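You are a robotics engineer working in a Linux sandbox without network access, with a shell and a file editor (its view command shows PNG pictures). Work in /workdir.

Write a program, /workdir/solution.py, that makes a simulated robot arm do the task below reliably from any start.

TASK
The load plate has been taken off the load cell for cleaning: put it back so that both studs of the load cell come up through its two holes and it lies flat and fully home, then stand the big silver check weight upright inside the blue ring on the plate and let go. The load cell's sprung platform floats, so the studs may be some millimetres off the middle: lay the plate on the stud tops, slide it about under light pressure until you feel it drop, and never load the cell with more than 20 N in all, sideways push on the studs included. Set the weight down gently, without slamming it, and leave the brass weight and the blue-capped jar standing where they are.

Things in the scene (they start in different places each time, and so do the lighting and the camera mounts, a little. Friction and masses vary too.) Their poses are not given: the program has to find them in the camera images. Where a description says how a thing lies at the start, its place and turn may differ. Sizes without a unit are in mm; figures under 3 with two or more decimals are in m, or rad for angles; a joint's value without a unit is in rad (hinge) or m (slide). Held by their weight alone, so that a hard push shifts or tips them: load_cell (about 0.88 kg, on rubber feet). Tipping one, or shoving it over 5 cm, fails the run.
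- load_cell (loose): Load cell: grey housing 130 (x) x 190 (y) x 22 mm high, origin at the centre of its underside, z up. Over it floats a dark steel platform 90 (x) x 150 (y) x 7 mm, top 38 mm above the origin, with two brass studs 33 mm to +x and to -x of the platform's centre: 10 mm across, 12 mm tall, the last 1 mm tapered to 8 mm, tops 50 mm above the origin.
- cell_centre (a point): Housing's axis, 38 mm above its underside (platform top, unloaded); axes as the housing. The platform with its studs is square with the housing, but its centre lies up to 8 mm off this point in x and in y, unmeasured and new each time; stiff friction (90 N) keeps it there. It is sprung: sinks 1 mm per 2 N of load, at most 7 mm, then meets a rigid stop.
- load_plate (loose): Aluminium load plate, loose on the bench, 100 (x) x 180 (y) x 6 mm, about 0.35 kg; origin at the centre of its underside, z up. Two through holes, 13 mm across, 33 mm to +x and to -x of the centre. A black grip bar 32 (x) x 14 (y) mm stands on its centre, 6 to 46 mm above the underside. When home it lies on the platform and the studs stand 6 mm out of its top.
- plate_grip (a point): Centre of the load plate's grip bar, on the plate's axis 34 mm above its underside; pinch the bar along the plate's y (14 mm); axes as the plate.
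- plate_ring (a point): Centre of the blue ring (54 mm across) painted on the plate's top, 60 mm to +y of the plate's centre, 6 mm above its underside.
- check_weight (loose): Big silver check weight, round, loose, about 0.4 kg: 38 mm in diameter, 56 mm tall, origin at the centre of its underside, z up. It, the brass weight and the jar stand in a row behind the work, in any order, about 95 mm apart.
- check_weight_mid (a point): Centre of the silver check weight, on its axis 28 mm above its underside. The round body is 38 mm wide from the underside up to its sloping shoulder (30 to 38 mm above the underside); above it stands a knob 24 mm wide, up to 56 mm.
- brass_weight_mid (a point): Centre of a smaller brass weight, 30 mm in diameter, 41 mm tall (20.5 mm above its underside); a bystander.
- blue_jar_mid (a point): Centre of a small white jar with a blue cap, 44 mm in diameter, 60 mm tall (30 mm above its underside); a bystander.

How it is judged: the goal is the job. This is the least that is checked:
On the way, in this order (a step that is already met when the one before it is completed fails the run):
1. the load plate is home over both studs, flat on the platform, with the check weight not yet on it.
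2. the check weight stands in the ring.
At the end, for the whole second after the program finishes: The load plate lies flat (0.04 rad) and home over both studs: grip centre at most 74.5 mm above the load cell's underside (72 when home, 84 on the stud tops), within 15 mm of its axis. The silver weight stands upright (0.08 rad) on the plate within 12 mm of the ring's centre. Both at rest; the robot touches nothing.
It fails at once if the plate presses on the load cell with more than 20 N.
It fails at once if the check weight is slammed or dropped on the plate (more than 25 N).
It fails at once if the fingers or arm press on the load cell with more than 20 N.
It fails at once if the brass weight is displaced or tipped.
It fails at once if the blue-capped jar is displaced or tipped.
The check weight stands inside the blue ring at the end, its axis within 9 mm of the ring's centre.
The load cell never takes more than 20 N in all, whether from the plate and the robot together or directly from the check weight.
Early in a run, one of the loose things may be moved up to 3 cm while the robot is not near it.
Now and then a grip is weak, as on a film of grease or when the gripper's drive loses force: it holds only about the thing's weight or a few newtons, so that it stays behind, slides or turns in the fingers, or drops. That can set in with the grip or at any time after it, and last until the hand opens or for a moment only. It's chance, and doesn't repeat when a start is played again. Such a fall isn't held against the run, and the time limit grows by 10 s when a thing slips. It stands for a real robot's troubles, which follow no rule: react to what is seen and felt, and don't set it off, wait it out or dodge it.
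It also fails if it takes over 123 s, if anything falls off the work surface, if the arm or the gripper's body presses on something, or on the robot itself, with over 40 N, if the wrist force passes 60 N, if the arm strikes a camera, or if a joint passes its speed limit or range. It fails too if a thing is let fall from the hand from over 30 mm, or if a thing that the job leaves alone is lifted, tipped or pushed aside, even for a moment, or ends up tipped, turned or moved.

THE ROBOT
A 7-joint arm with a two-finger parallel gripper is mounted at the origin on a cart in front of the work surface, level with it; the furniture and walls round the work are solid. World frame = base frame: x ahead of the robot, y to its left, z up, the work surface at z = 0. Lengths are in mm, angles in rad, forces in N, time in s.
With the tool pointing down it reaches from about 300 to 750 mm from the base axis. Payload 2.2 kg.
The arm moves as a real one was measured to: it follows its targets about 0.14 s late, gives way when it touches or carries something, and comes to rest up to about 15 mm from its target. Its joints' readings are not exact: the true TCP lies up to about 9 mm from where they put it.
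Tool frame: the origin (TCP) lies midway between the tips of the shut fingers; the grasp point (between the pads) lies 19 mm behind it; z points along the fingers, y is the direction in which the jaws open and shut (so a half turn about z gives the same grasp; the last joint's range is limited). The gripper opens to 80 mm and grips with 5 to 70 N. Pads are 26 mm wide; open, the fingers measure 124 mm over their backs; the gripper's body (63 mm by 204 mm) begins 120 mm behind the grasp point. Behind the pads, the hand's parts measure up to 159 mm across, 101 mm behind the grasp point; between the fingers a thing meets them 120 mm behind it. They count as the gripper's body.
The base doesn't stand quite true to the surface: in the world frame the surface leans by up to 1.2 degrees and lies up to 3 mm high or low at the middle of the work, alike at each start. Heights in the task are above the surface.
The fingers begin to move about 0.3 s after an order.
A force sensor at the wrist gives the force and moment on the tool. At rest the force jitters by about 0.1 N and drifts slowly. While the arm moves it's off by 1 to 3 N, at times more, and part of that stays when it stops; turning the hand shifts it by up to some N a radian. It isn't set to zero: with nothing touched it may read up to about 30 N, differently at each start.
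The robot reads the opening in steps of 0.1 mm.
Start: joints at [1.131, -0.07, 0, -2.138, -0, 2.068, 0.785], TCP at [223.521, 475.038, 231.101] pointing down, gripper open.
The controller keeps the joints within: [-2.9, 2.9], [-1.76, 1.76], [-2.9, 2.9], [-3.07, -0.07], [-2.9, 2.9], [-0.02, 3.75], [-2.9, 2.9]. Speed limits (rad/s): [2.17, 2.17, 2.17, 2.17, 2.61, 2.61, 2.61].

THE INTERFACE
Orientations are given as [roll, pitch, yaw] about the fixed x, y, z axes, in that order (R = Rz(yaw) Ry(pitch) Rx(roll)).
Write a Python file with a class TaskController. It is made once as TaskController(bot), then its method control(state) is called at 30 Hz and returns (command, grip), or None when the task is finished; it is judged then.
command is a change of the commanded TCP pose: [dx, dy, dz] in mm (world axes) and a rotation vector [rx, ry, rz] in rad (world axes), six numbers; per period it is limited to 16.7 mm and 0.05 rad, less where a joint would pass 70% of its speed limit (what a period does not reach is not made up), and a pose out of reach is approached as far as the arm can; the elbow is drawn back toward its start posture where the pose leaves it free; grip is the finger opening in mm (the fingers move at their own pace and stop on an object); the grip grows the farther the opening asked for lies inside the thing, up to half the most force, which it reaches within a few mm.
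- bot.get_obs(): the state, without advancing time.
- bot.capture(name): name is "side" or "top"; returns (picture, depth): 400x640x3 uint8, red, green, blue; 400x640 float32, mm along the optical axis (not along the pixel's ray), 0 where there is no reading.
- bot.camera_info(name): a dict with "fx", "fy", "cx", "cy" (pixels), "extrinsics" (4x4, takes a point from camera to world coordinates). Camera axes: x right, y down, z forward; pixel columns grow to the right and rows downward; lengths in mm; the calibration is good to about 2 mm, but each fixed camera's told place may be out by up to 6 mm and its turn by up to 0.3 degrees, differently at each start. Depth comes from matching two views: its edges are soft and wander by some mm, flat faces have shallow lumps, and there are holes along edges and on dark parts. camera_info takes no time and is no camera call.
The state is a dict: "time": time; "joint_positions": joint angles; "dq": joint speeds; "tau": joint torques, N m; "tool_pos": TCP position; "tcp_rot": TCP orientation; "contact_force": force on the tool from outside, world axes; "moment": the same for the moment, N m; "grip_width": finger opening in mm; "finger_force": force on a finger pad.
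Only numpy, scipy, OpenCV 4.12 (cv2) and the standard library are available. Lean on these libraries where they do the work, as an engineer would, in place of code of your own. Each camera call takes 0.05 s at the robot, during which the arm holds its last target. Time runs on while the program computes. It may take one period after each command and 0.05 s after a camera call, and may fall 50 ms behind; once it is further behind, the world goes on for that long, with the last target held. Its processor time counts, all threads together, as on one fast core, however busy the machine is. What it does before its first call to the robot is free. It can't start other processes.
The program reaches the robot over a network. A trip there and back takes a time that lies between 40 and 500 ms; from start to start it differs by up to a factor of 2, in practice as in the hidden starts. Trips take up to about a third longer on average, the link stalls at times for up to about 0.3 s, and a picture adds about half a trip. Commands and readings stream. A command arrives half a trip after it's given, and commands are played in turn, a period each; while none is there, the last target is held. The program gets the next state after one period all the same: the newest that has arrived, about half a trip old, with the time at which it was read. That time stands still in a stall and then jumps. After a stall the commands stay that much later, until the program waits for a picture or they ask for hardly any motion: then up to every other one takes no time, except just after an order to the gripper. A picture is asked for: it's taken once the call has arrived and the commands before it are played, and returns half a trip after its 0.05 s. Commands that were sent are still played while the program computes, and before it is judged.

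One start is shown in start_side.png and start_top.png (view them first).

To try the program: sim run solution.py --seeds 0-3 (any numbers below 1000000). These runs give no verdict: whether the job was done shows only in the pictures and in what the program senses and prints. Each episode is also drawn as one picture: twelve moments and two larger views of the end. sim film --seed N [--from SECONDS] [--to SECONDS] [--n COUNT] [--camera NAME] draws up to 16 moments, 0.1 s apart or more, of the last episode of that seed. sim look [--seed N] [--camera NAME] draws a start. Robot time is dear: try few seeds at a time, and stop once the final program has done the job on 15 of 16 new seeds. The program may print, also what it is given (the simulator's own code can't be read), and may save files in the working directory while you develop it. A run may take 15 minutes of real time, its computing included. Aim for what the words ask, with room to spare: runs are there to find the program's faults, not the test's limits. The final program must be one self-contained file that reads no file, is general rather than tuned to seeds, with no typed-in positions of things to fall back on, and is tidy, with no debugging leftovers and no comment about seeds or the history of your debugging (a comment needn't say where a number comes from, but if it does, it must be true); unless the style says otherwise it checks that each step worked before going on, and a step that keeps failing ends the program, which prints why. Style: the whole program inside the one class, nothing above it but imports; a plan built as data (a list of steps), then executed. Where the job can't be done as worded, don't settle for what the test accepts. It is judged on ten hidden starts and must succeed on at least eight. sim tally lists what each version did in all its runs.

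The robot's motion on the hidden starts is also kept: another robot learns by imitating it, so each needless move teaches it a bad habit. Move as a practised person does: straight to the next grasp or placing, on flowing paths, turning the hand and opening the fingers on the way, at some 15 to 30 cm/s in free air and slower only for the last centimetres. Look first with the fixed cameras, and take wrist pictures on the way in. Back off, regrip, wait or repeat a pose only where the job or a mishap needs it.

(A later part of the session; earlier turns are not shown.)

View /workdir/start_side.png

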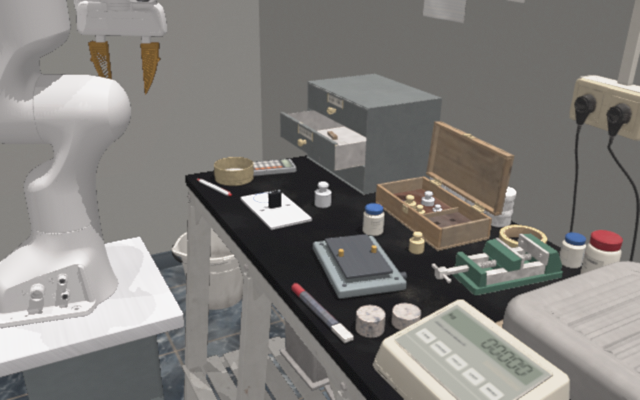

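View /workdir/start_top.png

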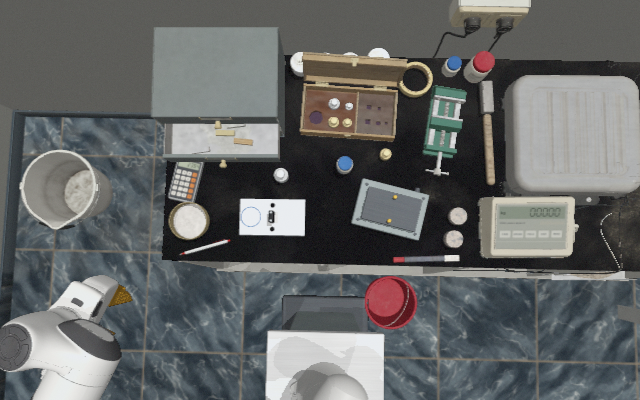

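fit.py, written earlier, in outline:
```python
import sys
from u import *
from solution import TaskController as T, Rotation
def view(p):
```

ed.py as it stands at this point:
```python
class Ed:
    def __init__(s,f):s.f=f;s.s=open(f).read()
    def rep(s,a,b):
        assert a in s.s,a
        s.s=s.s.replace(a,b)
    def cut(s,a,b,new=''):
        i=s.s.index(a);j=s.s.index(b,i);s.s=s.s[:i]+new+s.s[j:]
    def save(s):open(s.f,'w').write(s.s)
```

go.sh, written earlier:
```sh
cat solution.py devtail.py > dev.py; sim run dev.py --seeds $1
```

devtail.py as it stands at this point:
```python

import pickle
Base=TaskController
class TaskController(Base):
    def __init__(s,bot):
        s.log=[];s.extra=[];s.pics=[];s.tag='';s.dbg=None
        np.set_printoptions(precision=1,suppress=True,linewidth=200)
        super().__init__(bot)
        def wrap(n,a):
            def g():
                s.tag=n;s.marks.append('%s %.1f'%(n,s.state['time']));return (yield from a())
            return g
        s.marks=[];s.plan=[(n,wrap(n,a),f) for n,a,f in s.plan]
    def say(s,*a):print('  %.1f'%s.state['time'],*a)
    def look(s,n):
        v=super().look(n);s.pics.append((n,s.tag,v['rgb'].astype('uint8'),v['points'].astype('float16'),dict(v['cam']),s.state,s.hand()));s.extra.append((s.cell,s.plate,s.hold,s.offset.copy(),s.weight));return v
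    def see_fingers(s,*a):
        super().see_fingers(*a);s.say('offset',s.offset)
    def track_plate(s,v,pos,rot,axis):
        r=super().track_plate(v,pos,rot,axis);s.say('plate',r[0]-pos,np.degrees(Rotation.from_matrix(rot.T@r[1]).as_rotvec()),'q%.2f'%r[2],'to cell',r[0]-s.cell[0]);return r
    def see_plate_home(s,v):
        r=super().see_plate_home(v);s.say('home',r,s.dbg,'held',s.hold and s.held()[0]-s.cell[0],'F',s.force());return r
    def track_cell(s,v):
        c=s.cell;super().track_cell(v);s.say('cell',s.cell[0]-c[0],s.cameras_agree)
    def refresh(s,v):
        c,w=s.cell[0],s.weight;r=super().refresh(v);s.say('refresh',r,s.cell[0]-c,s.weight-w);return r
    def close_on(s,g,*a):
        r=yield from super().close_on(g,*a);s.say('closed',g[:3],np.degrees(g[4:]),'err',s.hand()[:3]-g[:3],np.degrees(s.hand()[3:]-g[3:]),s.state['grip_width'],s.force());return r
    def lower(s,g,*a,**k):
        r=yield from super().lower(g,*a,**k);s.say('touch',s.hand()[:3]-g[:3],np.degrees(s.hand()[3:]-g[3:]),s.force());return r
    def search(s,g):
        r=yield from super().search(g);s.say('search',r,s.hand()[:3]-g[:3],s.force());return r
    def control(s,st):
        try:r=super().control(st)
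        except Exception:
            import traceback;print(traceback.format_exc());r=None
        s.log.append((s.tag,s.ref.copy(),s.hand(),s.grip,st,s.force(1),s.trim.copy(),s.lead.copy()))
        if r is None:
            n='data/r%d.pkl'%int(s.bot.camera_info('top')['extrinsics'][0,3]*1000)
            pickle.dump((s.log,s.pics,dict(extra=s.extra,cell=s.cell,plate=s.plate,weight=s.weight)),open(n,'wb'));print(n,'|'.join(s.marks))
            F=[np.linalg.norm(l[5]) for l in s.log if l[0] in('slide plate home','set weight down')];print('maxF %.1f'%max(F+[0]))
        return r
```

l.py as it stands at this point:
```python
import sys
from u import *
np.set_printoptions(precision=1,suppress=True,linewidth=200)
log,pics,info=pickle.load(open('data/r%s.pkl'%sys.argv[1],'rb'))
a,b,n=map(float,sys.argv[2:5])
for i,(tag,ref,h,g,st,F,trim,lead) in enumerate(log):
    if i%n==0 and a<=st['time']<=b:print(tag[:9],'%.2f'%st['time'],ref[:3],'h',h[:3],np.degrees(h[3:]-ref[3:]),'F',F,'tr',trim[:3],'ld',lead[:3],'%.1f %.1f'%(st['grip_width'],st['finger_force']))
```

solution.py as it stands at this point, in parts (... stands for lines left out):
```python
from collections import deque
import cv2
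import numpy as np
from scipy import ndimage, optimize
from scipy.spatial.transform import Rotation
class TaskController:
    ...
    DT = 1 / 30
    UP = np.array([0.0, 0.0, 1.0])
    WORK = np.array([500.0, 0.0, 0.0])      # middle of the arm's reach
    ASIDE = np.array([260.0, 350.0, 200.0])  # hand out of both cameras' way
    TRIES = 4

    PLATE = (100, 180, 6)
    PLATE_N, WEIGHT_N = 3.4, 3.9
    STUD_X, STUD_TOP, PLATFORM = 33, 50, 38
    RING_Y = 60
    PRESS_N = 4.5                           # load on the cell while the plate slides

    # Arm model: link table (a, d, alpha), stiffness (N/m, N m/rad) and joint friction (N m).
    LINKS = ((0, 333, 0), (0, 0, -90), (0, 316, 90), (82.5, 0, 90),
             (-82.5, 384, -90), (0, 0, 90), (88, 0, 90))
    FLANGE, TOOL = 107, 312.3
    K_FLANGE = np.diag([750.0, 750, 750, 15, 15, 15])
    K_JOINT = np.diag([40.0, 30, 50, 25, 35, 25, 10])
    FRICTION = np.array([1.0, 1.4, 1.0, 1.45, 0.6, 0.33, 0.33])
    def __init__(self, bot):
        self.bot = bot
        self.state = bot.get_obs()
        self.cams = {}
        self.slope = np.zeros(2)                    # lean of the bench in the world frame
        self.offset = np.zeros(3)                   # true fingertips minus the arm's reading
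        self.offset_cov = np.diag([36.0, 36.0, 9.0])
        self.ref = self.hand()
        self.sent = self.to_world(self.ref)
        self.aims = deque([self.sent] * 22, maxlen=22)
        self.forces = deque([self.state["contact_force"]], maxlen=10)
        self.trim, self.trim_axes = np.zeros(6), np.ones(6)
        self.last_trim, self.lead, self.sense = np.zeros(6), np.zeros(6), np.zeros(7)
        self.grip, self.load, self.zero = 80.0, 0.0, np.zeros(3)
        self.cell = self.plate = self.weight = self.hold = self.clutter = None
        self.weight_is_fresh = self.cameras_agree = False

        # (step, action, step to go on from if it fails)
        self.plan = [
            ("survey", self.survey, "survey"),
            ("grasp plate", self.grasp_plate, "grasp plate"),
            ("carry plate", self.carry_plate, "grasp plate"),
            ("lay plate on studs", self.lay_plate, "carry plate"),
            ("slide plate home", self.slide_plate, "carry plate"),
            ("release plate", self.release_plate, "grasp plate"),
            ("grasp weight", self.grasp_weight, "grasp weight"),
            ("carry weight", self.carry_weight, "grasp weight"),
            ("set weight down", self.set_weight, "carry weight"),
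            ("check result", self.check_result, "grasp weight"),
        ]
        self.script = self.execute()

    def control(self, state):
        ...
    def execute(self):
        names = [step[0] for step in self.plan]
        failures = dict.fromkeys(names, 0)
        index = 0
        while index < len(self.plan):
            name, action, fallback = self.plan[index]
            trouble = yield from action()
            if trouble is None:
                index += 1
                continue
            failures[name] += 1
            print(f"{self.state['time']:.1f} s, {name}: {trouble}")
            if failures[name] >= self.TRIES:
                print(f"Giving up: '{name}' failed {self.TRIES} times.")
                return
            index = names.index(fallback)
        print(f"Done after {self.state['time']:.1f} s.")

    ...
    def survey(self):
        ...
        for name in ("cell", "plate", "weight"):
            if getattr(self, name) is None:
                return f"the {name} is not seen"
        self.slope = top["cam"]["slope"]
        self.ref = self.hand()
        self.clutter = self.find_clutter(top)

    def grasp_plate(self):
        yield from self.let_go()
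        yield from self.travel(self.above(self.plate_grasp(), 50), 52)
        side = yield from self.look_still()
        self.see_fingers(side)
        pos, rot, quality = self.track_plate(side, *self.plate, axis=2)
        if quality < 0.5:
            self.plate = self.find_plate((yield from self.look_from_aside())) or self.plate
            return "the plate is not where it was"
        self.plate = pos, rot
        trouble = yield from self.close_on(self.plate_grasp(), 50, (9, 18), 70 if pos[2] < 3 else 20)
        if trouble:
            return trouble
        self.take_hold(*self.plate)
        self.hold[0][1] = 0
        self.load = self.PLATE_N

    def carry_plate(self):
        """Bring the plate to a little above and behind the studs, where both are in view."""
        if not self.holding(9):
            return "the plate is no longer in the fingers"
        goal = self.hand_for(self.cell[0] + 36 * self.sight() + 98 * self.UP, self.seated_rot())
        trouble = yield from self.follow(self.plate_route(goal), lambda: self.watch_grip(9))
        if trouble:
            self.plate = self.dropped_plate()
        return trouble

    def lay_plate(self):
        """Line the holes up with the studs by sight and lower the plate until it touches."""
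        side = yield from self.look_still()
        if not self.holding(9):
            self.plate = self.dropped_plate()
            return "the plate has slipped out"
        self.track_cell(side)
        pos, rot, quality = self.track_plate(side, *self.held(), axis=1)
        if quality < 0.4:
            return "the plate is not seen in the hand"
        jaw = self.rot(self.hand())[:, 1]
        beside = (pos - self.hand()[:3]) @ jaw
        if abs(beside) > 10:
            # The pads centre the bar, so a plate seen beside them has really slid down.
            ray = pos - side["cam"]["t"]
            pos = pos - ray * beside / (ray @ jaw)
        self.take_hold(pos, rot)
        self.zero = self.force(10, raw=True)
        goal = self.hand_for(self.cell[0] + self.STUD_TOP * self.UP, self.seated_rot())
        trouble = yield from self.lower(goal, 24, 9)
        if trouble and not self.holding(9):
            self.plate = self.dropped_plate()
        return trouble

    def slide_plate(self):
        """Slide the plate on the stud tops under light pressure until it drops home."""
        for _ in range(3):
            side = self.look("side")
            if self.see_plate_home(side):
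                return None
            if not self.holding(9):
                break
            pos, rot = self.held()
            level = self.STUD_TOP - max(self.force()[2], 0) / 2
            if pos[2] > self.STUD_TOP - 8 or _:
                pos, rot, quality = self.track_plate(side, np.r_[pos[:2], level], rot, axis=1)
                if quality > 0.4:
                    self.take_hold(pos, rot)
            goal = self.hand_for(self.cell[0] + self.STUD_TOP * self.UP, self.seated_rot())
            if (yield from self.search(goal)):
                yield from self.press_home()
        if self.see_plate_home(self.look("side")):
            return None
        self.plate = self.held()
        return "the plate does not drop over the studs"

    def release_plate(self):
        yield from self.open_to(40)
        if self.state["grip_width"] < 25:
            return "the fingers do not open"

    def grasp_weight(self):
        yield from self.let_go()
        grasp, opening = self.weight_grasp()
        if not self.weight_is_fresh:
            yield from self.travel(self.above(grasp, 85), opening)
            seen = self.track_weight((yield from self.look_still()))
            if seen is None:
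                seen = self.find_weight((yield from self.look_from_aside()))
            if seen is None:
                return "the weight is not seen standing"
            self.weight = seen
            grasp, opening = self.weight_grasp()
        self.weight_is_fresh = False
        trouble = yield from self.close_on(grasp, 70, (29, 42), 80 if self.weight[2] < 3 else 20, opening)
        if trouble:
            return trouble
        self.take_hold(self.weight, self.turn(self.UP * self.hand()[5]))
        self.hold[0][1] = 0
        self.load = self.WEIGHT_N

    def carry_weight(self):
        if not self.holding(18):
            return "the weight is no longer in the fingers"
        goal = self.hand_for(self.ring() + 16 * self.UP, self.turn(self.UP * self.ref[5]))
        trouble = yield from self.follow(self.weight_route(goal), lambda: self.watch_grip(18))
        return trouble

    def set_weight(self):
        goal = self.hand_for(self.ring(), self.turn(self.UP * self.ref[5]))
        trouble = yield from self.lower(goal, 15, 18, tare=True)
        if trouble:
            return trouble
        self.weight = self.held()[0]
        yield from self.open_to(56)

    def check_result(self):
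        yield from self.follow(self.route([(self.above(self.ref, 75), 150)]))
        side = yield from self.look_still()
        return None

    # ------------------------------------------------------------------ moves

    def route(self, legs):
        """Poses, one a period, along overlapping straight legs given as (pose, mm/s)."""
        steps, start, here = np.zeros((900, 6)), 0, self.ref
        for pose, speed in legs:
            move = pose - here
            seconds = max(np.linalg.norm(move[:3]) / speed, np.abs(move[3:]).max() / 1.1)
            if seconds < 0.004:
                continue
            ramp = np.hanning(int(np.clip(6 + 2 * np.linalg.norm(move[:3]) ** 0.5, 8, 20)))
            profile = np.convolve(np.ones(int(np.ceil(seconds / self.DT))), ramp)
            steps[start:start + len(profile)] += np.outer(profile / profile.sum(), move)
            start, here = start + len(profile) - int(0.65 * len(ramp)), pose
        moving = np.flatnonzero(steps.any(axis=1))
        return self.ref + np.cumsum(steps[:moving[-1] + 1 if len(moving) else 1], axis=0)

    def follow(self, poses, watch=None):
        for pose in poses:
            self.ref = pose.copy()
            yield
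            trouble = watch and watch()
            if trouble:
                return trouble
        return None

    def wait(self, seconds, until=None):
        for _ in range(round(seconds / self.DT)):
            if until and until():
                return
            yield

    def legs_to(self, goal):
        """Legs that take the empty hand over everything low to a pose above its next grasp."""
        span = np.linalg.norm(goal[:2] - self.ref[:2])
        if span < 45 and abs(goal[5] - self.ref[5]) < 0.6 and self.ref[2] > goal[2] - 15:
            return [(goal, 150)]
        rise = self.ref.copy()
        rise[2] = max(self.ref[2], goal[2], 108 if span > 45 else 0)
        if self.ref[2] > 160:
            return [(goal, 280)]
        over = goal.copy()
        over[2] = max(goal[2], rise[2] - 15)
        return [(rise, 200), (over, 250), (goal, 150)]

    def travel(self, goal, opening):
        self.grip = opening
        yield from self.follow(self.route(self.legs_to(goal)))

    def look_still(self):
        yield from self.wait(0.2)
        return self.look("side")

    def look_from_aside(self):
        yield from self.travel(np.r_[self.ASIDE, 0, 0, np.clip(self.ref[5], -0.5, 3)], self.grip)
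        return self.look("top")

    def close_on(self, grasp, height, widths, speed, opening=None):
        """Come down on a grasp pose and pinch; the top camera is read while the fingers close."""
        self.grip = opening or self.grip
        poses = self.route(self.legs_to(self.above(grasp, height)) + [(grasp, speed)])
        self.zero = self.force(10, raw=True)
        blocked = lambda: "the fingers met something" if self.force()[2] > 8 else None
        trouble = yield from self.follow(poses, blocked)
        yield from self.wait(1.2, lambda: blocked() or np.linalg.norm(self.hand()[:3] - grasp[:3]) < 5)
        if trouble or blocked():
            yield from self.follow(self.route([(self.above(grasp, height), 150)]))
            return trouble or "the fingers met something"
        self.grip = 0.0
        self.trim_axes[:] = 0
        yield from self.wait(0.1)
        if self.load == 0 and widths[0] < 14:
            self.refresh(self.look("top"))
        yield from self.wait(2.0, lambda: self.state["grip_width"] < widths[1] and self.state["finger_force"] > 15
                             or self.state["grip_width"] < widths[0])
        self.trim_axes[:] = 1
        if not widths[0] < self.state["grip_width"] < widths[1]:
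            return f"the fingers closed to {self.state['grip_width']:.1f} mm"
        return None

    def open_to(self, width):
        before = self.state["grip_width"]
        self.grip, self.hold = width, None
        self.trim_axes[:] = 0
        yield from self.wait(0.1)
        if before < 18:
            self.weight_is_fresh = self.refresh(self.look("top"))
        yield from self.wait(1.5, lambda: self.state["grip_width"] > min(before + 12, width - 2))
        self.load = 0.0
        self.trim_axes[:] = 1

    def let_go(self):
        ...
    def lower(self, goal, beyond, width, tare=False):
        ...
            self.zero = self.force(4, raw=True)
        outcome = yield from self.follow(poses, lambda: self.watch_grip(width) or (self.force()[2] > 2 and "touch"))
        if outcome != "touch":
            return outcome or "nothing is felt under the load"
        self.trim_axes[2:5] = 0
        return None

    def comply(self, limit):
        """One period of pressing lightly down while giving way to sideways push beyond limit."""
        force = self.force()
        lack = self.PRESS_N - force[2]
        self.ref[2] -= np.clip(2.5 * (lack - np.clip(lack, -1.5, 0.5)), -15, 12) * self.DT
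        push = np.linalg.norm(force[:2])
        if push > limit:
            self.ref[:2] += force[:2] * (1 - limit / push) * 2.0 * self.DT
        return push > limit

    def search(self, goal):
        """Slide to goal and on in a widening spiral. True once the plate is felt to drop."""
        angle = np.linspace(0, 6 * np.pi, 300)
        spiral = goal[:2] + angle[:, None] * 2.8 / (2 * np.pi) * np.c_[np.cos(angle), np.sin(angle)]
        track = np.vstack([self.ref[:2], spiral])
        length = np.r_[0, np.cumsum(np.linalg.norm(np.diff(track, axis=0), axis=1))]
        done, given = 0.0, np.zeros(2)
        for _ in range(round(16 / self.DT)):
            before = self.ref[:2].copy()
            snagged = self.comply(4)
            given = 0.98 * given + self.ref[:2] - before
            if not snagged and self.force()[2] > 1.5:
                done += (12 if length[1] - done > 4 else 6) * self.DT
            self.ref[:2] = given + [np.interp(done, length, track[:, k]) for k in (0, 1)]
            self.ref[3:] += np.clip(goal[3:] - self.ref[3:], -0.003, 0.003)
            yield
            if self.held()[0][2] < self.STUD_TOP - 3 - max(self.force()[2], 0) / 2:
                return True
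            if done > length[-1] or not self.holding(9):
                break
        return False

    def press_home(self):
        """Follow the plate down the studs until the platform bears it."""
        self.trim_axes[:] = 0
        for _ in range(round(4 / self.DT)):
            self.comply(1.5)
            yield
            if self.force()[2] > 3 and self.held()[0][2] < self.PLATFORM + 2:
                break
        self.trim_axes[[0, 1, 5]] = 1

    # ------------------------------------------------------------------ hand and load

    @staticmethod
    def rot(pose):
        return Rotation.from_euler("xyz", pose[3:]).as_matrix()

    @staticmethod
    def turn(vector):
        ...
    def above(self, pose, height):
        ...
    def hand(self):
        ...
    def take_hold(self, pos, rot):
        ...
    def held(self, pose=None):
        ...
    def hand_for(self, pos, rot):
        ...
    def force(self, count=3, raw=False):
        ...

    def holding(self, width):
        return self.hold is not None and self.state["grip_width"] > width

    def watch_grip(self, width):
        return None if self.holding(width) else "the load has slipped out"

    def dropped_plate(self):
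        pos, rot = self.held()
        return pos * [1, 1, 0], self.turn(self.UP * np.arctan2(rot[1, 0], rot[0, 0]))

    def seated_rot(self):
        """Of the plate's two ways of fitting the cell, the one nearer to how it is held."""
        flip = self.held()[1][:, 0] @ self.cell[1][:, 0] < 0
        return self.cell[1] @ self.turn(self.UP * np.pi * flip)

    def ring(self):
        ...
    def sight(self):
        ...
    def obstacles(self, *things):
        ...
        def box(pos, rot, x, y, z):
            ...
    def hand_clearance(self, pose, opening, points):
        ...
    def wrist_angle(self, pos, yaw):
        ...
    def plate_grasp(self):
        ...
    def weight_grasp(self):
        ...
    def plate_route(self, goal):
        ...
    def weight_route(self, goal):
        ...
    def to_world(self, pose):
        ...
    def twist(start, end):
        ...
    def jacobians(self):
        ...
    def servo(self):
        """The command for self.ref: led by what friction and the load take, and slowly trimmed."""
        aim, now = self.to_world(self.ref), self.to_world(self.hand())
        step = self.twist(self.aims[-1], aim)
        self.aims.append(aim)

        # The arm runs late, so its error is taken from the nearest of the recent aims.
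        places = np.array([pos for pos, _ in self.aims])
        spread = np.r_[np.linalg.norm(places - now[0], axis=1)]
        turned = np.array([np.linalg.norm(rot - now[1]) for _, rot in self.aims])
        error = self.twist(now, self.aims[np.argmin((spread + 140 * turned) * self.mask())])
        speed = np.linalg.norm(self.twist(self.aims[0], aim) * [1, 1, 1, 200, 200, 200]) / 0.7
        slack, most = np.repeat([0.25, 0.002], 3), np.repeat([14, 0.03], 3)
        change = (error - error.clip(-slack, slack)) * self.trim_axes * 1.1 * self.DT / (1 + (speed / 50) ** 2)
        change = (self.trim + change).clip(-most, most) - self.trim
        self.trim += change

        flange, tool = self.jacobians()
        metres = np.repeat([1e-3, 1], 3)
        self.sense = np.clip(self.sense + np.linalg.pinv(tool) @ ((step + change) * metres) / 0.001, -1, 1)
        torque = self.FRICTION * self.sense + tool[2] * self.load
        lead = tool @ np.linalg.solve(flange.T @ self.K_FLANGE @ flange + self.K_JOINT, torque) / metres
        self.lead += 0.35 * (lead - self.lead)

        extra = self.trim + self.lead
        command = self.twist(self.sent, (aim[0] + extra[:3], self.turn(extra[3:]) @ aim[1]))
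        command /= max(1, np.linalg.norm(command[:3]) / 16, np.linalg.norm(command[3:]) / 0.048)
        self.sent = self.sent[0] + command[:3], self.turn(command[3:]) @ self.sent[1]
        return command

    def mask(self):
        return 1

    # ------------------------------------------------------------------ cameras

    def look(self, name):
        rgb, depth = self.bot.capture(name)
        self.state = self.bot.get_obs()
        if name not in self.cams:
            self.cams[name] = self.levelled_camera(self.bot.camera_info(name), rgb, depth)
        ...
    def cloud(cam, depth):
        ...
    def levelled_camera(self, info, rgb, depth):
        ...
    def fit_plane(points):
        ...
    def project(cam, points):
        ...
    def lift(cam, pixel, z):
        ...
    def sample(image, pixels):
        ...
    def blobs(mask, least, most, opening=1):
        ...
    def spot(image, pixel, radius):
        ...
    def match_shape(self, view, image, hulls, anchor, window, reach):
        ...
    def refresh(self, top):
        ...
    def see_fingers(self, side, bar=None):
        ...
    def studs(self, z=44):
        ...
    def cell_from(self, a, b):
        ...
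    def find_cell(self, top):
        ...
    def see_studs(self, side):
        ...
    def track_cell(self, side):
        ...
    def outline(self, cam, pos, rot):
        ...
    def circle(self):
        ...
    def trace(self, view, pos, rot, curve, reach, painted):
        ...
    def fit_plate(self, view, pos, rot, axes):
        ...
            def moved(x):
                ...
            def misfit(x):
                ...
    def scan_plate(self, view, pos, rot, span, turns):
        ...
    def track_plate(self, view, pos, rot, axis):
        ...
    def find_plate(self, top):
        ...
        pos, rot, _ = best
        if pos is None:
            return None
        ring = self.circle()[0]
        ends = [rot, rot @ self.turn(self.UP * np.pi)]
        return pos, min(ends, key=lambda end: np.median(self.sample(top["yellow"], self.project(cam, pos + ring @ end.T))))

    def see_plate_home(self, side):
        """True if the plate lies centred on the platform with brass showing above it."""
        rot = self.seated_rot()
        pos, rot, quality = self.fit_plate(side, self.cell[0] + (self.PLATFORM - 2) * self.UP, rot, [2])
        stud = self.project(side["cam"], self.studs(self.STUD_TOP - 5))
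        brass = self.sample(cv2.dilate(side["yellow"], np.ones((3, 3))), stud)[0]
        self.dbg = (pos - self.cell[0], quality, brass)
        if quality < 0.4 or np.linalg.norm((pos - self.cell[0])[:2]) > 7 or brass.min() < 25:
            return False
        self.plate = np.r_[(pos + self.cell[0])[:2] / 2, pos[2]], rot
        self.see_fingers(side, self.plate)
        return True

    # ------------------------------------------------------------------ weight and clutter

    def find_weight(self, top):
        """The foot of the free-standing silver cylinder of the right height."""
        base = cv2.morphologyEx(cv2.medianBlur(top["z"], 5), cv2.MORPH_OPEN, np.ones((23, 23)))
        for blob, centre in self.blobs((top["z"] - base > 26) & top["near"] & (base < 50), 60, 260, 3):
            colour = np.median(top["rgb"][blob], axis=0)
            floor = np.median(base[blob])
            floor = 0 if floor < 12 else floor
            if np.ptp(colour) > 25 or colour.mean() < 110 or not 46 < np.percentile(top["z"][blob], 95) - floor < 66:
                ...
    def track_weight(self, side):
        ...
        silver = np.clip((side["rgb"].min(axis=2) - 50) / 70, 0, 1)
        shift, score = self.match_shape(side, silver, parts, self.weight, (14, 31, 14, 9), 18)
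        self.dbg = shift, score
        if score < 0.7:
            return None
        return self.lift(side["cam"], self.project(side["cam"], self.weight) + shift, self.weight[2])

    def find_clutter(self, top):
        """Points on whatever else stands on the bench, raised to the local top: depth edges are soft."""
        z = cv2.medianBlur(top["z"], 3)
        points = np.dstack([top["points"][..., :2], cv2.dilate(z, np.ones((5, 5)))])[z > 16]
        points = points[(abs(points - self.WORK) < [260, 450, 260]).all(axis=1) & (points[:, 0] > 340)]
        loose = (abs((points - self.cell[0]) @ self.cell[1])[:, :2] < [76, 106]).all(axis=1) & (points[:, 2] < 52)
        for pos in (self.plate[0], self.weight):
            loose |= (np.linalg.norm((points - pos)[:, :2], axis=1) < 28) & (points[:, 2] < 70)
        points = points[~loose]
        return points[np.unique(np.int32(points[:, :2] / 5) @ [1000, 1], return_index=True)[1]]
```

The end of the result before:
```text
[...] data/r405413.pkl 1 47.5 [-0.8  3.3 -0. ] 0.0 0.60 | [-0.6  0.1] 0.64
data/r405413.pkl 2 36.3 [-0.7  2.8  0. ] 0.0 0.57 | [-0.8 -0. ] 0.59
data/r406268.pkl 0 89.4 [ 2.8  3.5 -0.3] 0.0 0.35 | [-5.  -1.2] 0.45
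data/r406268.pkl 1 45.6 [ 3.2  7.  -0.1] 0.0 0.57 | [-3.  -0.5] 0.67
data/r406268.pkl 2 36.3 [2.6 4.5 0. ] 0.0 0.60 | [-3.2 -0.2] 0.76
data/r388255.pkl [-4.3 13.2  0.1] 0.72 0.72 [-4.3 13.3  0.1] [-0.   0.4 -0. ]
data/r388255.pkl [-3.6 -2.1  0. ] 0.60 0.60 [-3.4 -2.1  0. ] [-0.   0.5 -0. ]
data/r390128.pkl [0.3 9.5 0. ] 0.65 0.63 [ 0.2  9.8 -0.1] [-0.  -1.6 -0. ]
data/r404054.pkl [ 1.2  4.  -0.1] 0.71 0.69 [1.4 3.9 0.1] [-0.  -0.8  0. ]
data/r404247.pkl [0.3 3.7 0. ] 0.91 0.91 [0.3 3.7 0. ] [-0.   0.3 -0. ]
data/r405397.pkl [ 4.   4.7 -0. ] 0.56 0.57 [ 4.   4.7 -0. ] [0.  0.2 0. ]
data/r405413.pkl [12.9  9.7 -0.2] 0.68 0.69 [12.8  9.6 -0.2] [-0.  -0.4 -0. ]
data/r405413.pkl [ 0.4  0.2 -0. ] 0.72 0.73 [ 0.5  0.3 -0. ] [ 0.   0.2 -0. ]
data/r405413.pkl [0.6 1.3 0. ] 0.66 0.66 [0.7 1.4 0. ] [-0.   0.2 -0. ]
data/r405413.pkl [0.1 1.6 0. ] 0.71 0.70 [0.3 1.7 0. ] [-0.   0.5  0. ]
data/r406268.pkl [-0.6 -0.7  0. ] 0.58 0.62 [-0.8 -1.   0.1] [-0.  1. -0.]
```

```bash
cd /workdir; cat > wc.py <<'E'
from fit import *
for f in sorted(glob.glob('data/r*.pkl')):
    log,pics,info=pickle.load(open(f,'rb'))
    p=[p for p in pics if p[1]=='check result' and p[0]=='side'][0];c.plate=info['plate'];c.cell=info['cell'];c.cams={'side':p[4]}
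    P=p[3].astype('f')-c.ring();g=p[2].mean(2);s=c.sight()
    m=(np.hypot(P[...,0],P[...,1])<36)&(P[...,2]>15)&(P[...,2]<66)&(g>70)&(np.ptp(p[2],axis=2)<25)
    Q=P[m];k=Q[Q[:,2]>42]
    print(f,len(Q),len(k),np.percentile(Q[:,2],97).round(),np.median(Q@s).round(1),np.median(Q@[s[1],-s[0],0]).round(1),np.median(k@s).round(1),np.median(k@[s[1],-s[0],0]).round(1))
E
python3 wc.py
```

```text
data/r378101.pkl 356 70 51.0 -9.2 3.1 -2.5 4.8
data/r388255.pkl 380 73 53.0 -8.7 5.3 -2.7 3.6
data/r390128.pkl 173 29 51.0 -9.9 4.1 -3.8 6.2
data/r393067.pkl 290 30 49.0 -8.5 -1.2 0.4 -0.4
data/r404054.pkl 280 43 50.0 -11.8 3.5 -6.6 3.3
data/r404247.pkl 321 71 51.0 -4.1 2.2 1.1 2.4
data/r405397.pkl 294 47 49.0 -13.2 4.5 -9.0 6.5
data/r405413.pkl 306 41 49.0 -7.4 1.2 -3.0 5.9
data/r406268.pkl 263 27 47.0 -8.1 -1.4 -0.2 -1.9
```

```bash
cd /workdir; python3 - <<'E'
from ed import Ed
e=Ed('solution.py')
e.cut('    def grasp_plate(self):','    # ------------------------------------------------------------------ moves','''    def grasp_plate(self):
        """Pinch the grip bar, after a last look from the side in case the plate has moved."""
        if self.holding(self.BAR_HELD):
            return None
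        lost = yield from self.let_go(self.plate[0])
        for last_look in (lost, True):
            if last_look:
                found = self.find_plate((yield from self.look_from_aside()))
                if found is None:
                    return "the plate is not seen"
                self.plate = found
            yield from self.travel(self.above(self.plate_grasp(), 50), 52)
            side = yield from self.look_still()
            self.see_fingers(side)
            pos, rot, quality = self.track_plate(side, *self.plate, axis=2)
            if quality > 0.5:
                self.plate = pos, rot
            if quality > 0.5 or last_look:
                break
        trouble = yield from self.reach(self.plate_grasp(), 50, 52, self.plate[0])
        if trouble:
            return trouble
        yield from self.order_grip(0)
        self.refresh(self.look("top"))
        trouble = yield from self.pinch(self.BAR_HELD, 18)
        if trouble is None:
            # The pads square the bar up and centre it between them.
            pos, rot = self.plate
            jaw = self.rot(self.hand())[:, 1]
            self.take_hold(pos, self.turn(np.cross(rot[:, 1], jaw) * np.sign(rot[:, 1] @ jaw)) @ rot)
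            self.hold[0][1], self.load = 0, self.PLATE_N
        return trouble

    def carry_plate(self):
        """Bring the plate above and a little behind the studs, where both are in view."""
        goal = self.hand_for(self.cell[0] + 36 * self.sight() + 98 * self.UP, self.seated_rot())
        return (yield from self.follow(self.plate_route(goal), lambda: self.watch_grip(self.BAR_HELD)))

    def lay_plate(self):
        """Line the holes up with the studs by sight and lower the plate until it touches."""
        side = yield from self.look_still()
        if not self.holding(self.BAR_HELD):
            return "the load has slipped out"
        self.track_cell(side)
        pos, rot, quality = self.track_plate(side, *self.held(), axis=1)
        if quality > 0.35:
            # The bar is between the pads, so a plate that seems well short of them has slid down.
            hand, ray = self.hand(), pos - side["cam"]["t"]
            jaw = self.rot(hand)[:, 1]
            farther = (hand[:3] - pos) @ jaw / (ray @ jaw)
            self.take_hold(pos + ray * farther * (farther * np.linalg.norm(ray) > 14), rot)
        goal = self.hand_for(self.cell[0] + self.STUD_TOP * self.UP, self.seated_rot())
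        return (yield from self.lower(goal, 6, 26, self.BAR_HELD))

    def slide_plate(self):
        """Slide the plate on the stud tops under light pressure until it drops home."""
        for tries_left in (2, 1, 0):
            side = self.look("side")
            if self.see_plate_home(side):
                return None
            if not tries_left or not self.holding(self.BAR_HELD):
                break
            # Lying on the studs the plate's height is known, which makes this look the better one.
            pos, rot = self.held()
            pos, rot, quality = self.track_plate(side, np.r_[pos[:2], self.STUD_TOP - self.sag()], rot, axis=1)
            if quality > 0.35:
                self.take_hold(pos, rot)
            if (yield from self.search(self.hand_for(self.cell[0] + self.STUD_TOP * self.UP, self.seated_rot()))):
                yield from self.press_home()
        return "the plate does not drop over the studs"

    def release_plate(self):
        yield from self.order_grip(44)
        self.weight_is_fresh = self.refresh(self.look("top"))
        return (yield from self.release(24))

    def grasp_weight(self):
        """Pinch the weight's body, looking for it first unless it has just been seen."""
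        if self.holding(self.KNOB_HELD):
            return None
        lost = yield from self.let_go(self.weight)
        if not self.weight_is_fresh:
            found = None
            if not lost:
                grasp, opening = self.weight_grasp()
                yield from self.travel(self.above(grasp, 70), opening)
                found = self.track_weight((yield from self.look_still()))
            if found is None:
                found = self.find_weight((yield from self.look_from_aside()))
            if found is None:
                return "the weight is not seen standing"
            self.weight = found
        self.weight_is_fresh = False
        grasp, opening = self.weight_grasp()
        trouble = yield from self.reach(grasp, 70, opening, self.weight)
        if trouble:
            return trouble
        yield from self.order_grip(0)
        trouble = yield from self.pinch(self.BODY_HELD, 42)
        if trouble is None:
            self.take_hold(self.weight, self.turn(self.UP * self.hand()[5]))
            self.hold[0][1], self.load, self.by_knob = 0, self.WEIGHT_N, False
        return trouble

    def carry_weight(self):
        """Bring the weight over the ring. If it has slid down to its knob it hangs lower."""
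        if not self.by_knob and not self.holding(self.BODY_HELD):
            self.hold[0][:] = self.hold[1] @ [0, 0, -44]
            self.by_knob = True
        goal = self.hand_for(self.ring() + (28 if self.by_knob else 14) * self.UP, self.turn(self.UP * self.ref[5]))
        return (yield from self.follow(self.weight_route(goal), lambda: self.watch_grip(self.weight_width())))

    def set_weight(self):
        """Lower the weight until the plate bears it, then let go."""
        yield from self.wait(0.35)
        goal = self.hand_for(self.ring(), self.turn(self.UP * self.ref[5]))
        trouble = yield from self.lower(goal, 20 if self.by_knob else 8, 22, self.weight_width())
        if trouble:
            return trouble
        for _ in range(round(3 / self.DT)):
            if self.force()[2] > 3:
                break
            self.comply(3)
            yield
        else:
            return "the plate does not take the weight"
        self.weight = self.ring()
        yield from self.order_grip(56)
        return (yield from self.release(44))

    def check_result(self):
        """Draw the hand back and see that the weight stands in the ring."""
        yield from self.follow(self.route([(self.above(self.ref, 75), 160)]))
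        if self.see_weight_in_ring(self.look("side")):
            return None
        found = self.find_weight((yield from self.look_from_aside()))
        if found is None:
            return "the weight is not seen standing"
        if np.linalg.norm((found - self.ring())[:2]) > 7:
            self.weight, self.weight_is_fresh = found, True
            return "the weight stands off the ring"
        return None

''')
e.cut('    def legs_to(self','    def travel(','''    def legs_to(self, goal):
        """Legs that take the empty hand, over everything low, to a pose above its next grasp."""
        near = np.linalg.norm(goal[:2] - self.ref[:2]) < 55 and abs(goal[5] - self.ref[5]) < 0.6
        if self.ref[2] > 160 or near and self.ref[2] > goal[2] - 15:
            return [(goal, 280)]
        rise = self.ref.copy()
        rise[2] = max(self.ref[2], goal[2], 0 if near else 112)
        return [(rise, 220), (goal, 250)]

''')
e.cut('    def close_on(','    def comply(','''    def reach(self, grasp, height, opening, base):
        """Come down on a grasp pose, slowly if the thing is on the load cell, feeling for obstacles."""
        def blocked():
            if self.hand()[2] > grasp[2] + height - 12:
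                self.zero = self.force(6, raw=True)
            return "the fingers met something" if self.force()[2] > 6 else None

        self.grip, self.zero = opening, self.force(6, raw=True)
        legs = self.legs_to(self.above(grasp, height)) + [(grasp, 85 if base[2] < 3 else 18)]
        trouble = yield from self.follow(self.route(legs), blocked)
        if trouble is None:
            yield from self.wait(1.2, lambda: blocked() or np.linalg.norm(self.hand()[:3] - grasp[:3]) < 8)
            trouble = blocked()
        if trouble:
            yield from self.follow(self.route([(self.above(grasp, height), 150)]))
        return trouble

    def order_grip(self, width):
        self.grip = width
        self.trim_axes[:] = 0
        yield

    def pinch(self, least, most):
        yield from self.wait(2.0, lambda: self.state["grip_width"] < least
                             or self.state["grip_width"] < most and self.state["finger_force"] > 15)
        self.trim_axes[:] = 1
        if not least < self.state["grip_width"] < most:
            return f"the fingers closed to {self.state['grip_width']:.1f} mm"
        return None

    def release(self, width):
        yield from self.wait(2.5, lambda: self.state["grip_width"] > width)
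        if self.state["grip_width"] <= width:
            return "the fingers do not open"
        self.hold, self.load = None, 0.0
        self.trim_axes[:] = 1
        return None

    def let_go(self, origin):
        """Open a hand that has missed or lost its load. True if it was lost far from origin."""
        lost = self.hold is not None and np.linalg.norm((self.held()[0] - origin)[:2]) > 50
        if self.grip == 0:
            yield from self.order_grip(52)
            yield from self.release(40)
        return lost

    def lower(self, goal, slow_from, beyond, width):
        """Glide to a little above goal, then sink slowly until the load touches down."""
        up = np.r_[self.UP, 0, 0, 0]
        poses = self.route([(goal + slow_from * up, 50), (goal - beyond * up, 13)])
        self.zero = self.force(4, raw=True)
        outcome = yield from self.follow(poses, lambda: self.watch_grip(width) or self.force()[2] > 2 and "touch")
        if outcome != "touch":
            return outcome or "nothing is felt under the load"
        self.trim_axes[2:5] = 0
        return None

''')
e.cut('    def search(','    # ------------------------------------------------------------------ hand and load','''    def search(self, goal):
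        """Slide to goal and on in a widening spiral. True once a stud is felt to find its hole."""
        angle = np.linspace(0, 6 * np.pi, 300)
        spiral = goal[:2] + angle[:, None] * 2.8 / (2 * np.pi) * np.c_[np.cos(angle), np.sin(angle)]
        past = goal[:2] + 2 * (goal - self.hand())[:2] / np.linalg.norm((goal - self.hand())[:2])
        track = np.vstack([self.ref[:2], past, spiral[40:]])
        length = np.r_[0, np.cumsum(np.linalg.norm(np.diff(track, axis=0), axis=1))]
        done = 0.0
        for _ in range(round(16 / self.DT)):
            self.comply(np.inf)
            if self.force()[2] > 1.5:
                done += (12 if length[1] - done > 6 else 6) * self.DT
            self.ref[:2] = [np.interp(done, length, track[:, k]) for k in (0, 1)]
            self.ref[3:] += np.clip(goal[3:] - self.ref[3:], -0.004, 0.004)
            yield
            if self.held()[0][2] + self.sag() < self.STUD_TOP - 3 or np.linalg.norm(self.force()[:2]) > 4.5:
                return True
            if done > length[-1] or not self.holding(self.BAR_HELD):
                break
        return False

    def press_home(self):
        """Follow the plate down the studs, turning it to and fro if it hangs on one of them."""
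        self.trim_axes[:] = 0
        yaw, hung = self.ref[5], 0.0
        for _ in range(round(7 / self.DT)):
            self.comply(1.5)
            if self.force()[2] > 2.8:
                if self.held()[0][2] + self.sag() < self.PLATFORM + 4:
                    break
                hung += self.DT
                self.ref[5] = yaw + 0.06 * np.sin(1.6 * max(hung - 0.5, 0))
            yield

''')
e.rep('''            self.ref[:2] += force[:2] * (1 - limit / push) * 2.0 * self.DT
        return push > limit
''','''            self.ref[:2] += force[:2] * (1 - limit / push) * 2.0 * self.DT
''')
e.rep('np.clip(2.5 * (lack - np.clip(lack, -1.5, 0.5)), -15, 12)','np.clip(3.2 * (lack - np.clip(lack, -1.5, 0.5)), -15, 13)')
e.cut('    def dropped_plate','    def seated_rot','''    def weight_width(self):
        return self.KNOB_HELD if self.by_knob else self.BODY_HELD

    def sag(self):
        """How far the sprung platform is pressed down."""
        return max(self.force()[2], 0) / 2

''')
e.rep('"the load has slipped out"','"the load has slipped"')
e.cut('    def see_plate_home','    # ------------------------------------------------------------------ weight and','''    def see_plate_home(self, side):
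        """True if brass shows above the plate at both studs and the plate is felt or seen to lie low."""
        pos, rot = self.held()
        felt = pos[2] + self.sag() < self.PLATFORM + 5
        rot = self.turn(self.UP * np.arctan2(rot[1, 0], rot[0, 0]))
        centre = self.cell[0] + (self.PLATFORM - 2) * self.UP
        pos, _, quality = self.fit_plate(side, centre, rot, [])
        seen = quality > 0.45 and np.linalg.norm(pos - centre) < 5
        studs = self.project(side["cam"], self.studs(self.STUD_TOP - 5))
        brass = self.sample(cv2.dilate(side["yellow"], np.ones((3, 3))), studs)
        self.dbg = (pos - centre, round(quality, 2), brass, felt)
        if brass.min() < 25 or not (felt or seen):
            return False
        self.plate = (pos + centre) / 2 if seen else centre, rot
        self.see_fingers(side, self.plate)
        return True

''')
e.rep('    def find_clutter(','''    def see_weight_in_ring(self, side):
        """True if something silver and as tall as the weight stands on the ring."""
        points = side["points"] - self.ring()
        points = points[(np.hypot(points[..., 0], points[..., 1]) < 36) & (abs(points[..., 2] - 40) < 25)
                        & (side["grey"] > 70) & (abs(side["yellow"]) < 20)]
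        if len(points) < 100:
            return False
        # The camera sees the near flank, about half a radius in front of the axis.
        miss = np.median(points, axis=0) + 9 * self.sight()
        self.dbg = miss
        return np.percentile(points[:, 2], 97) > 42 and np.linalg.norm(miss[:2]) < 9

    def find_clutter(''')
e.rep('''    PRESS_N = 4.5 ''','''    BAR_HELD, KNOB_HELD, BODY_HELD = 9, 18, 29  # least finger openings on these parts
    PRESS_N = 4.5 ''')
e.rep('self.weight_is_fresh = self.cameras_agree = False','self.weight_is_fresh = self.cameras_agree = self.by_knob = False')
e.rep('self.offset = np.zeros(3)                   # true fingertips minus the arm\'s reading','self.offset = np.array([0.0, 5.0, -4.0])    # true fingertips minus the arm\'s reading: first guess')
e.rep('np.diag([36.0, 36.0, 9.0])','np.diag([25.0, 25.0, 2.0])')
e.rep('self.lay_plate, "carry plate"','self.lay_plate, "grasp plate"')
e.rep('self.slide_plate, "carry plate"','self.slide_plate, "grasp plate"')
e.rep('self.release_plate, "grasp plate"','self.release_plate, "release plate"')
e.rep('self.set_weight, "carry weight"','self.set_weight, "grasp weight"')
e.rep('''            index = names.index(fallback)
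''','''            self.trim_axes[:] = 1
            index = names.index(fallback)
''')
e.cut('        spread = np.r_','        speed =','''        turns = np.array([rot for _, rot in self.aims])
        distance = np.linalg.norm(places - now[0], axis=1) + 140 * np.linalg.norm(turns - now[1], axis=(1, 2))
        error = self.twist(now, self.aims[distance.argmin()])
''')
e.cut('    def mask(self)','    # ------------------------------------------------------------------ cameras')
e.rep('self.last_trim, self.lead, self.sense = np.zeros(6), np.zeros(6), np.zeros(7)','self.lead, self.sense = np.zeros(6), np.zeros(7)')
e.save()
e=Ed('devtail.py')
e.cut('    def close_on','    def lower','''    def pinch(s,*a):
        r=yield from super().pinch(*a);s.say('closed',s.ref[:3],np.degrees(s.ref[4:]),'err',s.hand()[:3]-s.ref[:3],s.state['grip_width'],s.force());return r
    def see_weight_in_ring(s,v):
        r=super().see_weight_in_ring(v);s.say('inring',r,s.dbg);return r
    def track_weight(s,v):
        r=super().track_weight(v);s.say('trackw',s.dbg);return r
    def execute(s):
        yield from super().execute()
        if s.hold is None and AUDIT:
            s.tag='audit';yield from s.look_from_aside()
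''')
e.rep("np.degrees(s.hand()[3:]-g[3:]),","")
e.rep("import pickle","import pickle\nAUDIT=True")
e.rep("        if r is None:","        if st['time']>118:r=None\n        if r is None:")
e.rep("'|'.join(s.marks))","' '.join(m.split()[-1] for m in s.marks))")
e.save()
E
cat > aud.py <<'E'
import sys
from fit import *
T_=[]
for f in sys.argv[1:]:
    log,pics,info=pickle.load(open('data/r%s.pkl'%f,'rb'))
    p=pics[-1];v=view(p);c.plate=info['plate'];c.cell=info['cell']
    def by(p):
        g=p[2].astype('f');P=p[3].astype('f');near=(P[...,0]>400)&(P[...,0]<668)&(abs(P[...,1])<290)&(P[...,2]>15)&(P[...,2]<70);y=g[...,:2].mean(2)-g[...,2];o=[]
        for m,lo,hi in((y<-45,60,300),((y>28)&(g.mean(2)>100),45,160)):
            o.append([x[1] for x in c.blobs(m&(cv2.dilate(near.astype('uint8'),np.ones((7,7)))>0),lo,hi,3)][:1])
        return o
    a,b=by(pics[0]),by(p)
    pos,rot,q=c.fit_plate(v,*c.plate,[2]);c.plate=pos,rot;R=c.ring()
    u,w=c.project(p[4],R).astype(int);k=10
    im=cv2.resize(p[2][w-16:w+17,u-16:u+17,::-1],None,fx=k,fy=k,interpolation=cv2.INTER_CUBIC)
    t=np.linspace(0,6.3,30)
    for r,z,col in((19,30,(0,0,255)),(12,53,(0,160,0))):
        for x in c.project(p[4],R+np.c_[r*np.cos(t),r*np.sin(t),z+0*t]):cv2.circle(im,tuple(((x-[u-16,w-16]+.5)*k).astype(int)),1,col,-1)
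    cv2.putText(im,f,(5,15),0,.5,(0,100,255));T_.append(im)
    P=p[3].astype('f');z=P[...,2];onplate=(abs((P-pos)@rot)[...,:2]<[42,82]).all(2)&(z<52)
    print(f,'plate',pos-info['plate'][0],'q%.2f'%q,'ztop %.1f'%np.median(z[onplate]),'bystander px',[(x[0]-y[0]) if x and y else None for x,y in zip(a,b)])
T_+=[T_[0]*0]*(-len(T_)%4)
cv2.imwrite('t1.png',np.vstack([np.hstack(T_[i:i+4]) for i in range(0,len(T_),4)]))
E
sed -i 's/sim run dev.py --seeds $1/sim run dev.py --seeds $1 | grep -v -E "printed:|drawn" | sed "s\/  peaks.*limit):\/ \/" | tee last.txt/' go.sh; sh go.sh 3-6;  python3 aud.py $(grep -o 'data/r[0-9]*' last.txt | cut -c7-)
```

View /workdir/t1.png

```text
seed 3: ran (37.95 s, 0.36 s of it while the program computed)
  {'wrist_N': 5.21, 'joint_speed': 0.58}
      3.5 offset [ 1.8  2.3 -4.5]
      3.5 plate [5.8 7.4 0. ] [ 0.   0.  -1.1] q0.91 to cell [ 15.  230.5   0. ]
      5.4 refresh True [ 0. -0.  0.] [0. 0. 0.]
      6.0 closed [521.7 143.3  17. ] [ -0.  112.7] err [-1.7  0.9 -2.2] 13.13 [ 0.1 -0.2 -1.1]
      9.7 cell [5.6 7.6 0. ] True
      9.7 plate [5.6 3.9 0. ] [0. 0. 0.] q0.71 to cell [18.8 24.8 95.8]
      12.5 touch [ 0.3  0.7 -1.8] [-1.4  0.6  2.1]
      13.0 home False (array([12.2, 16.4,  0. ]), np.float64(0.81), array([[-1.2, -1.4]], dtype=float32), np.True_) held [ 0.4 -0.2 41.6] F [-1.4  0.6  2.1]
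      13.0 plate [-2.2 -1.4  0. ] [0. 0. 0.] q0.71 to cell [-1.9 -1.7 48.9]
      13.1 search True [-1.9 -1.6 -3.3] [-0.4  0.  -0.1]
      20.5 offset [ 3.6  7.2 -3.6]
      20.5 home True (array([1.5, 0.3, 0. ]), np.float64(0.68), array([[48.3, 47.5]], dtype=float32), np.False_) held [ 1.1  2.5 43.3] F [-1.  -0.9  4.8]
      21.0 refresh True [0. 0. 0.] [0. 0. 0.]
      25.1 closed [641.3  37.4  10. ] [  0.  173.8] err [-0.6 -2.4 -1.8] 34.037 [-0.6  0.7  0.6]
      30.2 touch [ 1.3  0.4 -1.5] [-0.4 -0.3  2.4]
      32.6 inring True [ 3.4  4.1 28.8]
    Done after 32.6 s.
    data/r405413.pkl 0.0 0.5 6.0 9.0 12.5 20.5 21.2 25.1 28.1 31.1
    maxF 5.7
seed 4: ran (32.49 s, 0.12 s of it while the program computed)
  {'wrist_N': 5.06, 'joint_speed': 0.23}
      3.5 offset [-6.  -2.3 -6.6]
      3.5 plate [ 0.4 -7.6  0. ] [0.  0.  0.3] q0.95 to cell [-86.7 234.8   0. ]
      5.9 refresh True [-0.  0.  0.] [-0.1 -0.3  0. ]
      6.4 closed [447.6 120.1  17. ] [0.  3.4] err [ 0.1  0.8 -2. ] 12.019 [-0.4 -0.1 -0.4]
      9.4 cell [ 0.9 -8.7  0. ] True
      9.4 plate [-0.1 -4.1 -0. ] [0. 0. 0.] q0.50 to cell [18.7 33.7 94.6]
      12.0 touch [-0.4  1.5  0.7] [-0.7  0.4  2. ]
      12.6 home False (array([  8.4, -11.4,   0. ]), np.float64(0.56), array([[-3.8, -3.5]], dtype=float32), np.False_) held [ 0.8  2.1 49.6] F [-0.7  0.4  2. ]
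      12.6 plate [1.6 4.7 0. ] [0. 0. 0.] q0.77 to cell [ 2.4  6.8 49. ]
      14.1 search True [-1.4 -0.6 -3.8] [-0.2  0.8  0.3]
      15.9 offset [-5.4 -1.4 -3.9]
      15.9 home True (array([0.9, 2.8, 0. ]), np.float64(0.56), array([[54.5, 81.5]], dtype=float32), np.True_) held [ 0.6  2.7 39.5] F [-0.3 -1.2  2.9]
      16.5 refresh True [0. 0. 0.] [ 0.1 -0.2  0. ]
      20.7 closed [589.7  23.6  10. ] [-0.  27.9] err [-2.2 -4.1 -1.5] 34.138000000000005 [-0.6  0.6  0.1]
      24.6 touch [-1.3  2.1 -0.6] [-0.4  1.7  2.1]
      27.2 inring True [-1.3  5.3 30.7]
    Done after 27.2 s.
    data/r406268.pkl 0.0 0.5 6.4 8.6 12.0 15.9 16.7 20.7 22.4 25.6
    maxF 5.6
seed 5: ran (36.75 s, 0.2 s of it while the program computed)
  {'wrist_N': 5.15, 'joint_speed': 0.28}
      3.2 offset [-6.6  2.5 -5.4]
      3.2 plate [-2.5 -0.2  0. ] [0.  0.  0.3] q0.94 to cell [-120.7  222.6    0. ]
      5.1 refresh True [ 18.7 -13.8   0. ] [0.  0.1 0. ]
      5.7 closed [429.2 105.8  17. ] [0.  9.4] err [-1.   0.5 -2.2] 12.322 [ 0.  -0.2 -0.8]
      8.5 cell [-1.5  0.9  0. ] True
      8.5 plate [ 0.8 -0.7 -0. ] [0. 0. 0.] q0.32 to cell [23.  26.4 92.8]
      11.1 touch [-0.8  2.6 -0.1] [-1.1  0.9  2. ]
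      11.5 home False (array([ 10. , -10.8,   0. ]), np.float64(0.58), array([[-2.1, -1.5]], dtype=float32), np.False_) held [-0.6  2.1 49. ] F [-1.1  0.9  2. ]
      11.5 plate [ 1.4  2.4 -0. ] [0. 0. 0.] q0.64 to cell [ 0.9  4.6 49. ]
      16.8 search True [-2.1 -1.9 -4. ] [-0.3  1.4  1.4]
      18.6 offset [-3.   6.3 -4.1]
      18.6 home True (array([ 0.5, -0.7,  0. ]), np.float64(0.54), array([[102.,  60.]], dtype=float32), np.True_) held [ 2.   2.  38.2] F [-0.5  1.4  2.8]
      19.0 refresh True [0. 0. 0.] [0. 0. 0.]
      23.4 closed [583.2 114.4  16. ] [-0.  20.1] err [-2.7 -3.5 -0.6] 33.734 [-0.7 -0.2  0.6]
      28.7 touch [ 0.6 -0.  -0.5] [-0.8  0.5  2. ]
      31.2 inring True [ 1.3  0.  29.9]
    Done after 31.2 s.
    data/r380481.pkl 0.0 0.3 5.7 8.0 11.1 18.6 19.3 23.4 26.8 29.8
    maxF 6.4
seed 6: ran (32.05 s, 0.12 s of it while the program computed)
  {'wrist_N': 5.24, 'joint_speed': 0.3}
      3.7 offset [ 0.8  1.8 -4.7]
      3.7 plate [5.3 5.4 0. ] [ 0.   0.  -0.3] q0.92 to cell [ 93.8 256.8   0. ]
      5.5 refresh True [ 0. -0.  0.] [ 0.  -0.1  0. ]
      6.1 closed [567.6 108.2  17. ] [ 0.  73.2] err [-1.   2.7 -2. ] 12.322 [ 0.3  0.1 -0.5]
      9.7 cell [4.9 6.5 0. ] True
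      9.7 plate [-0.6  8.3  0. ] [0. 0. 0.] q0.74 to cell [13.8 32.2 94.6]
      13.6 touch [  1.1   0.8 -14.1] [-0.3  1.   2.2]
      14.1 offset [ 5.9  9.3 -2.4]
      14.1 home True (array([0.2, 0.7, 0. ]), np.float64(0.48), array([[63. , 88.5]], dtype=float32), np.True_) held [ 6.6  8.2 36.8] F [-0.3  1.   2.2]
      14.5 refresh True [0. 0. 0.] [-0.2  0.1  0. ]
      18.8 closed [616.9 -38.8  10. ] [ 0.  -3.6] err [-1.2 -2.5 -1. ] 34.441 [-0.1  1.2  0.1]
      24.0 touch [ 1.9 -0.4 -1.2] [ 0.1 -0.   2.1]
      26.6 inring True [ 4.2  0.5 30.7]
    Done after 26.6 s.
    data/r388255.pkl 0.0 0.4 6.1 9.1 13.6 14.1 14.8 18.8 21.9 25.0
    maxF 5.3
4 run
405413 plate [-3.9  0.2  0. ] q0.28 ztop 40.6 bystander px [array([0., 0.]), array([0., 0.])]
406268 plate [ 4.4 -0.7  0. ] q0.25 ztop 41.1 bystander px [array([0., 0.]), array([0.1, 0. ])]
380481 plate [-6.9  1.5  0. ] q0.27 ztop 41.2 bystander px [array([0., 0.]), array([0., 0.])]
388255 plate [2.5 0.3 0. ] q0.48 ztop 39.6 bystander px [array([-0., -0.]), None]
```

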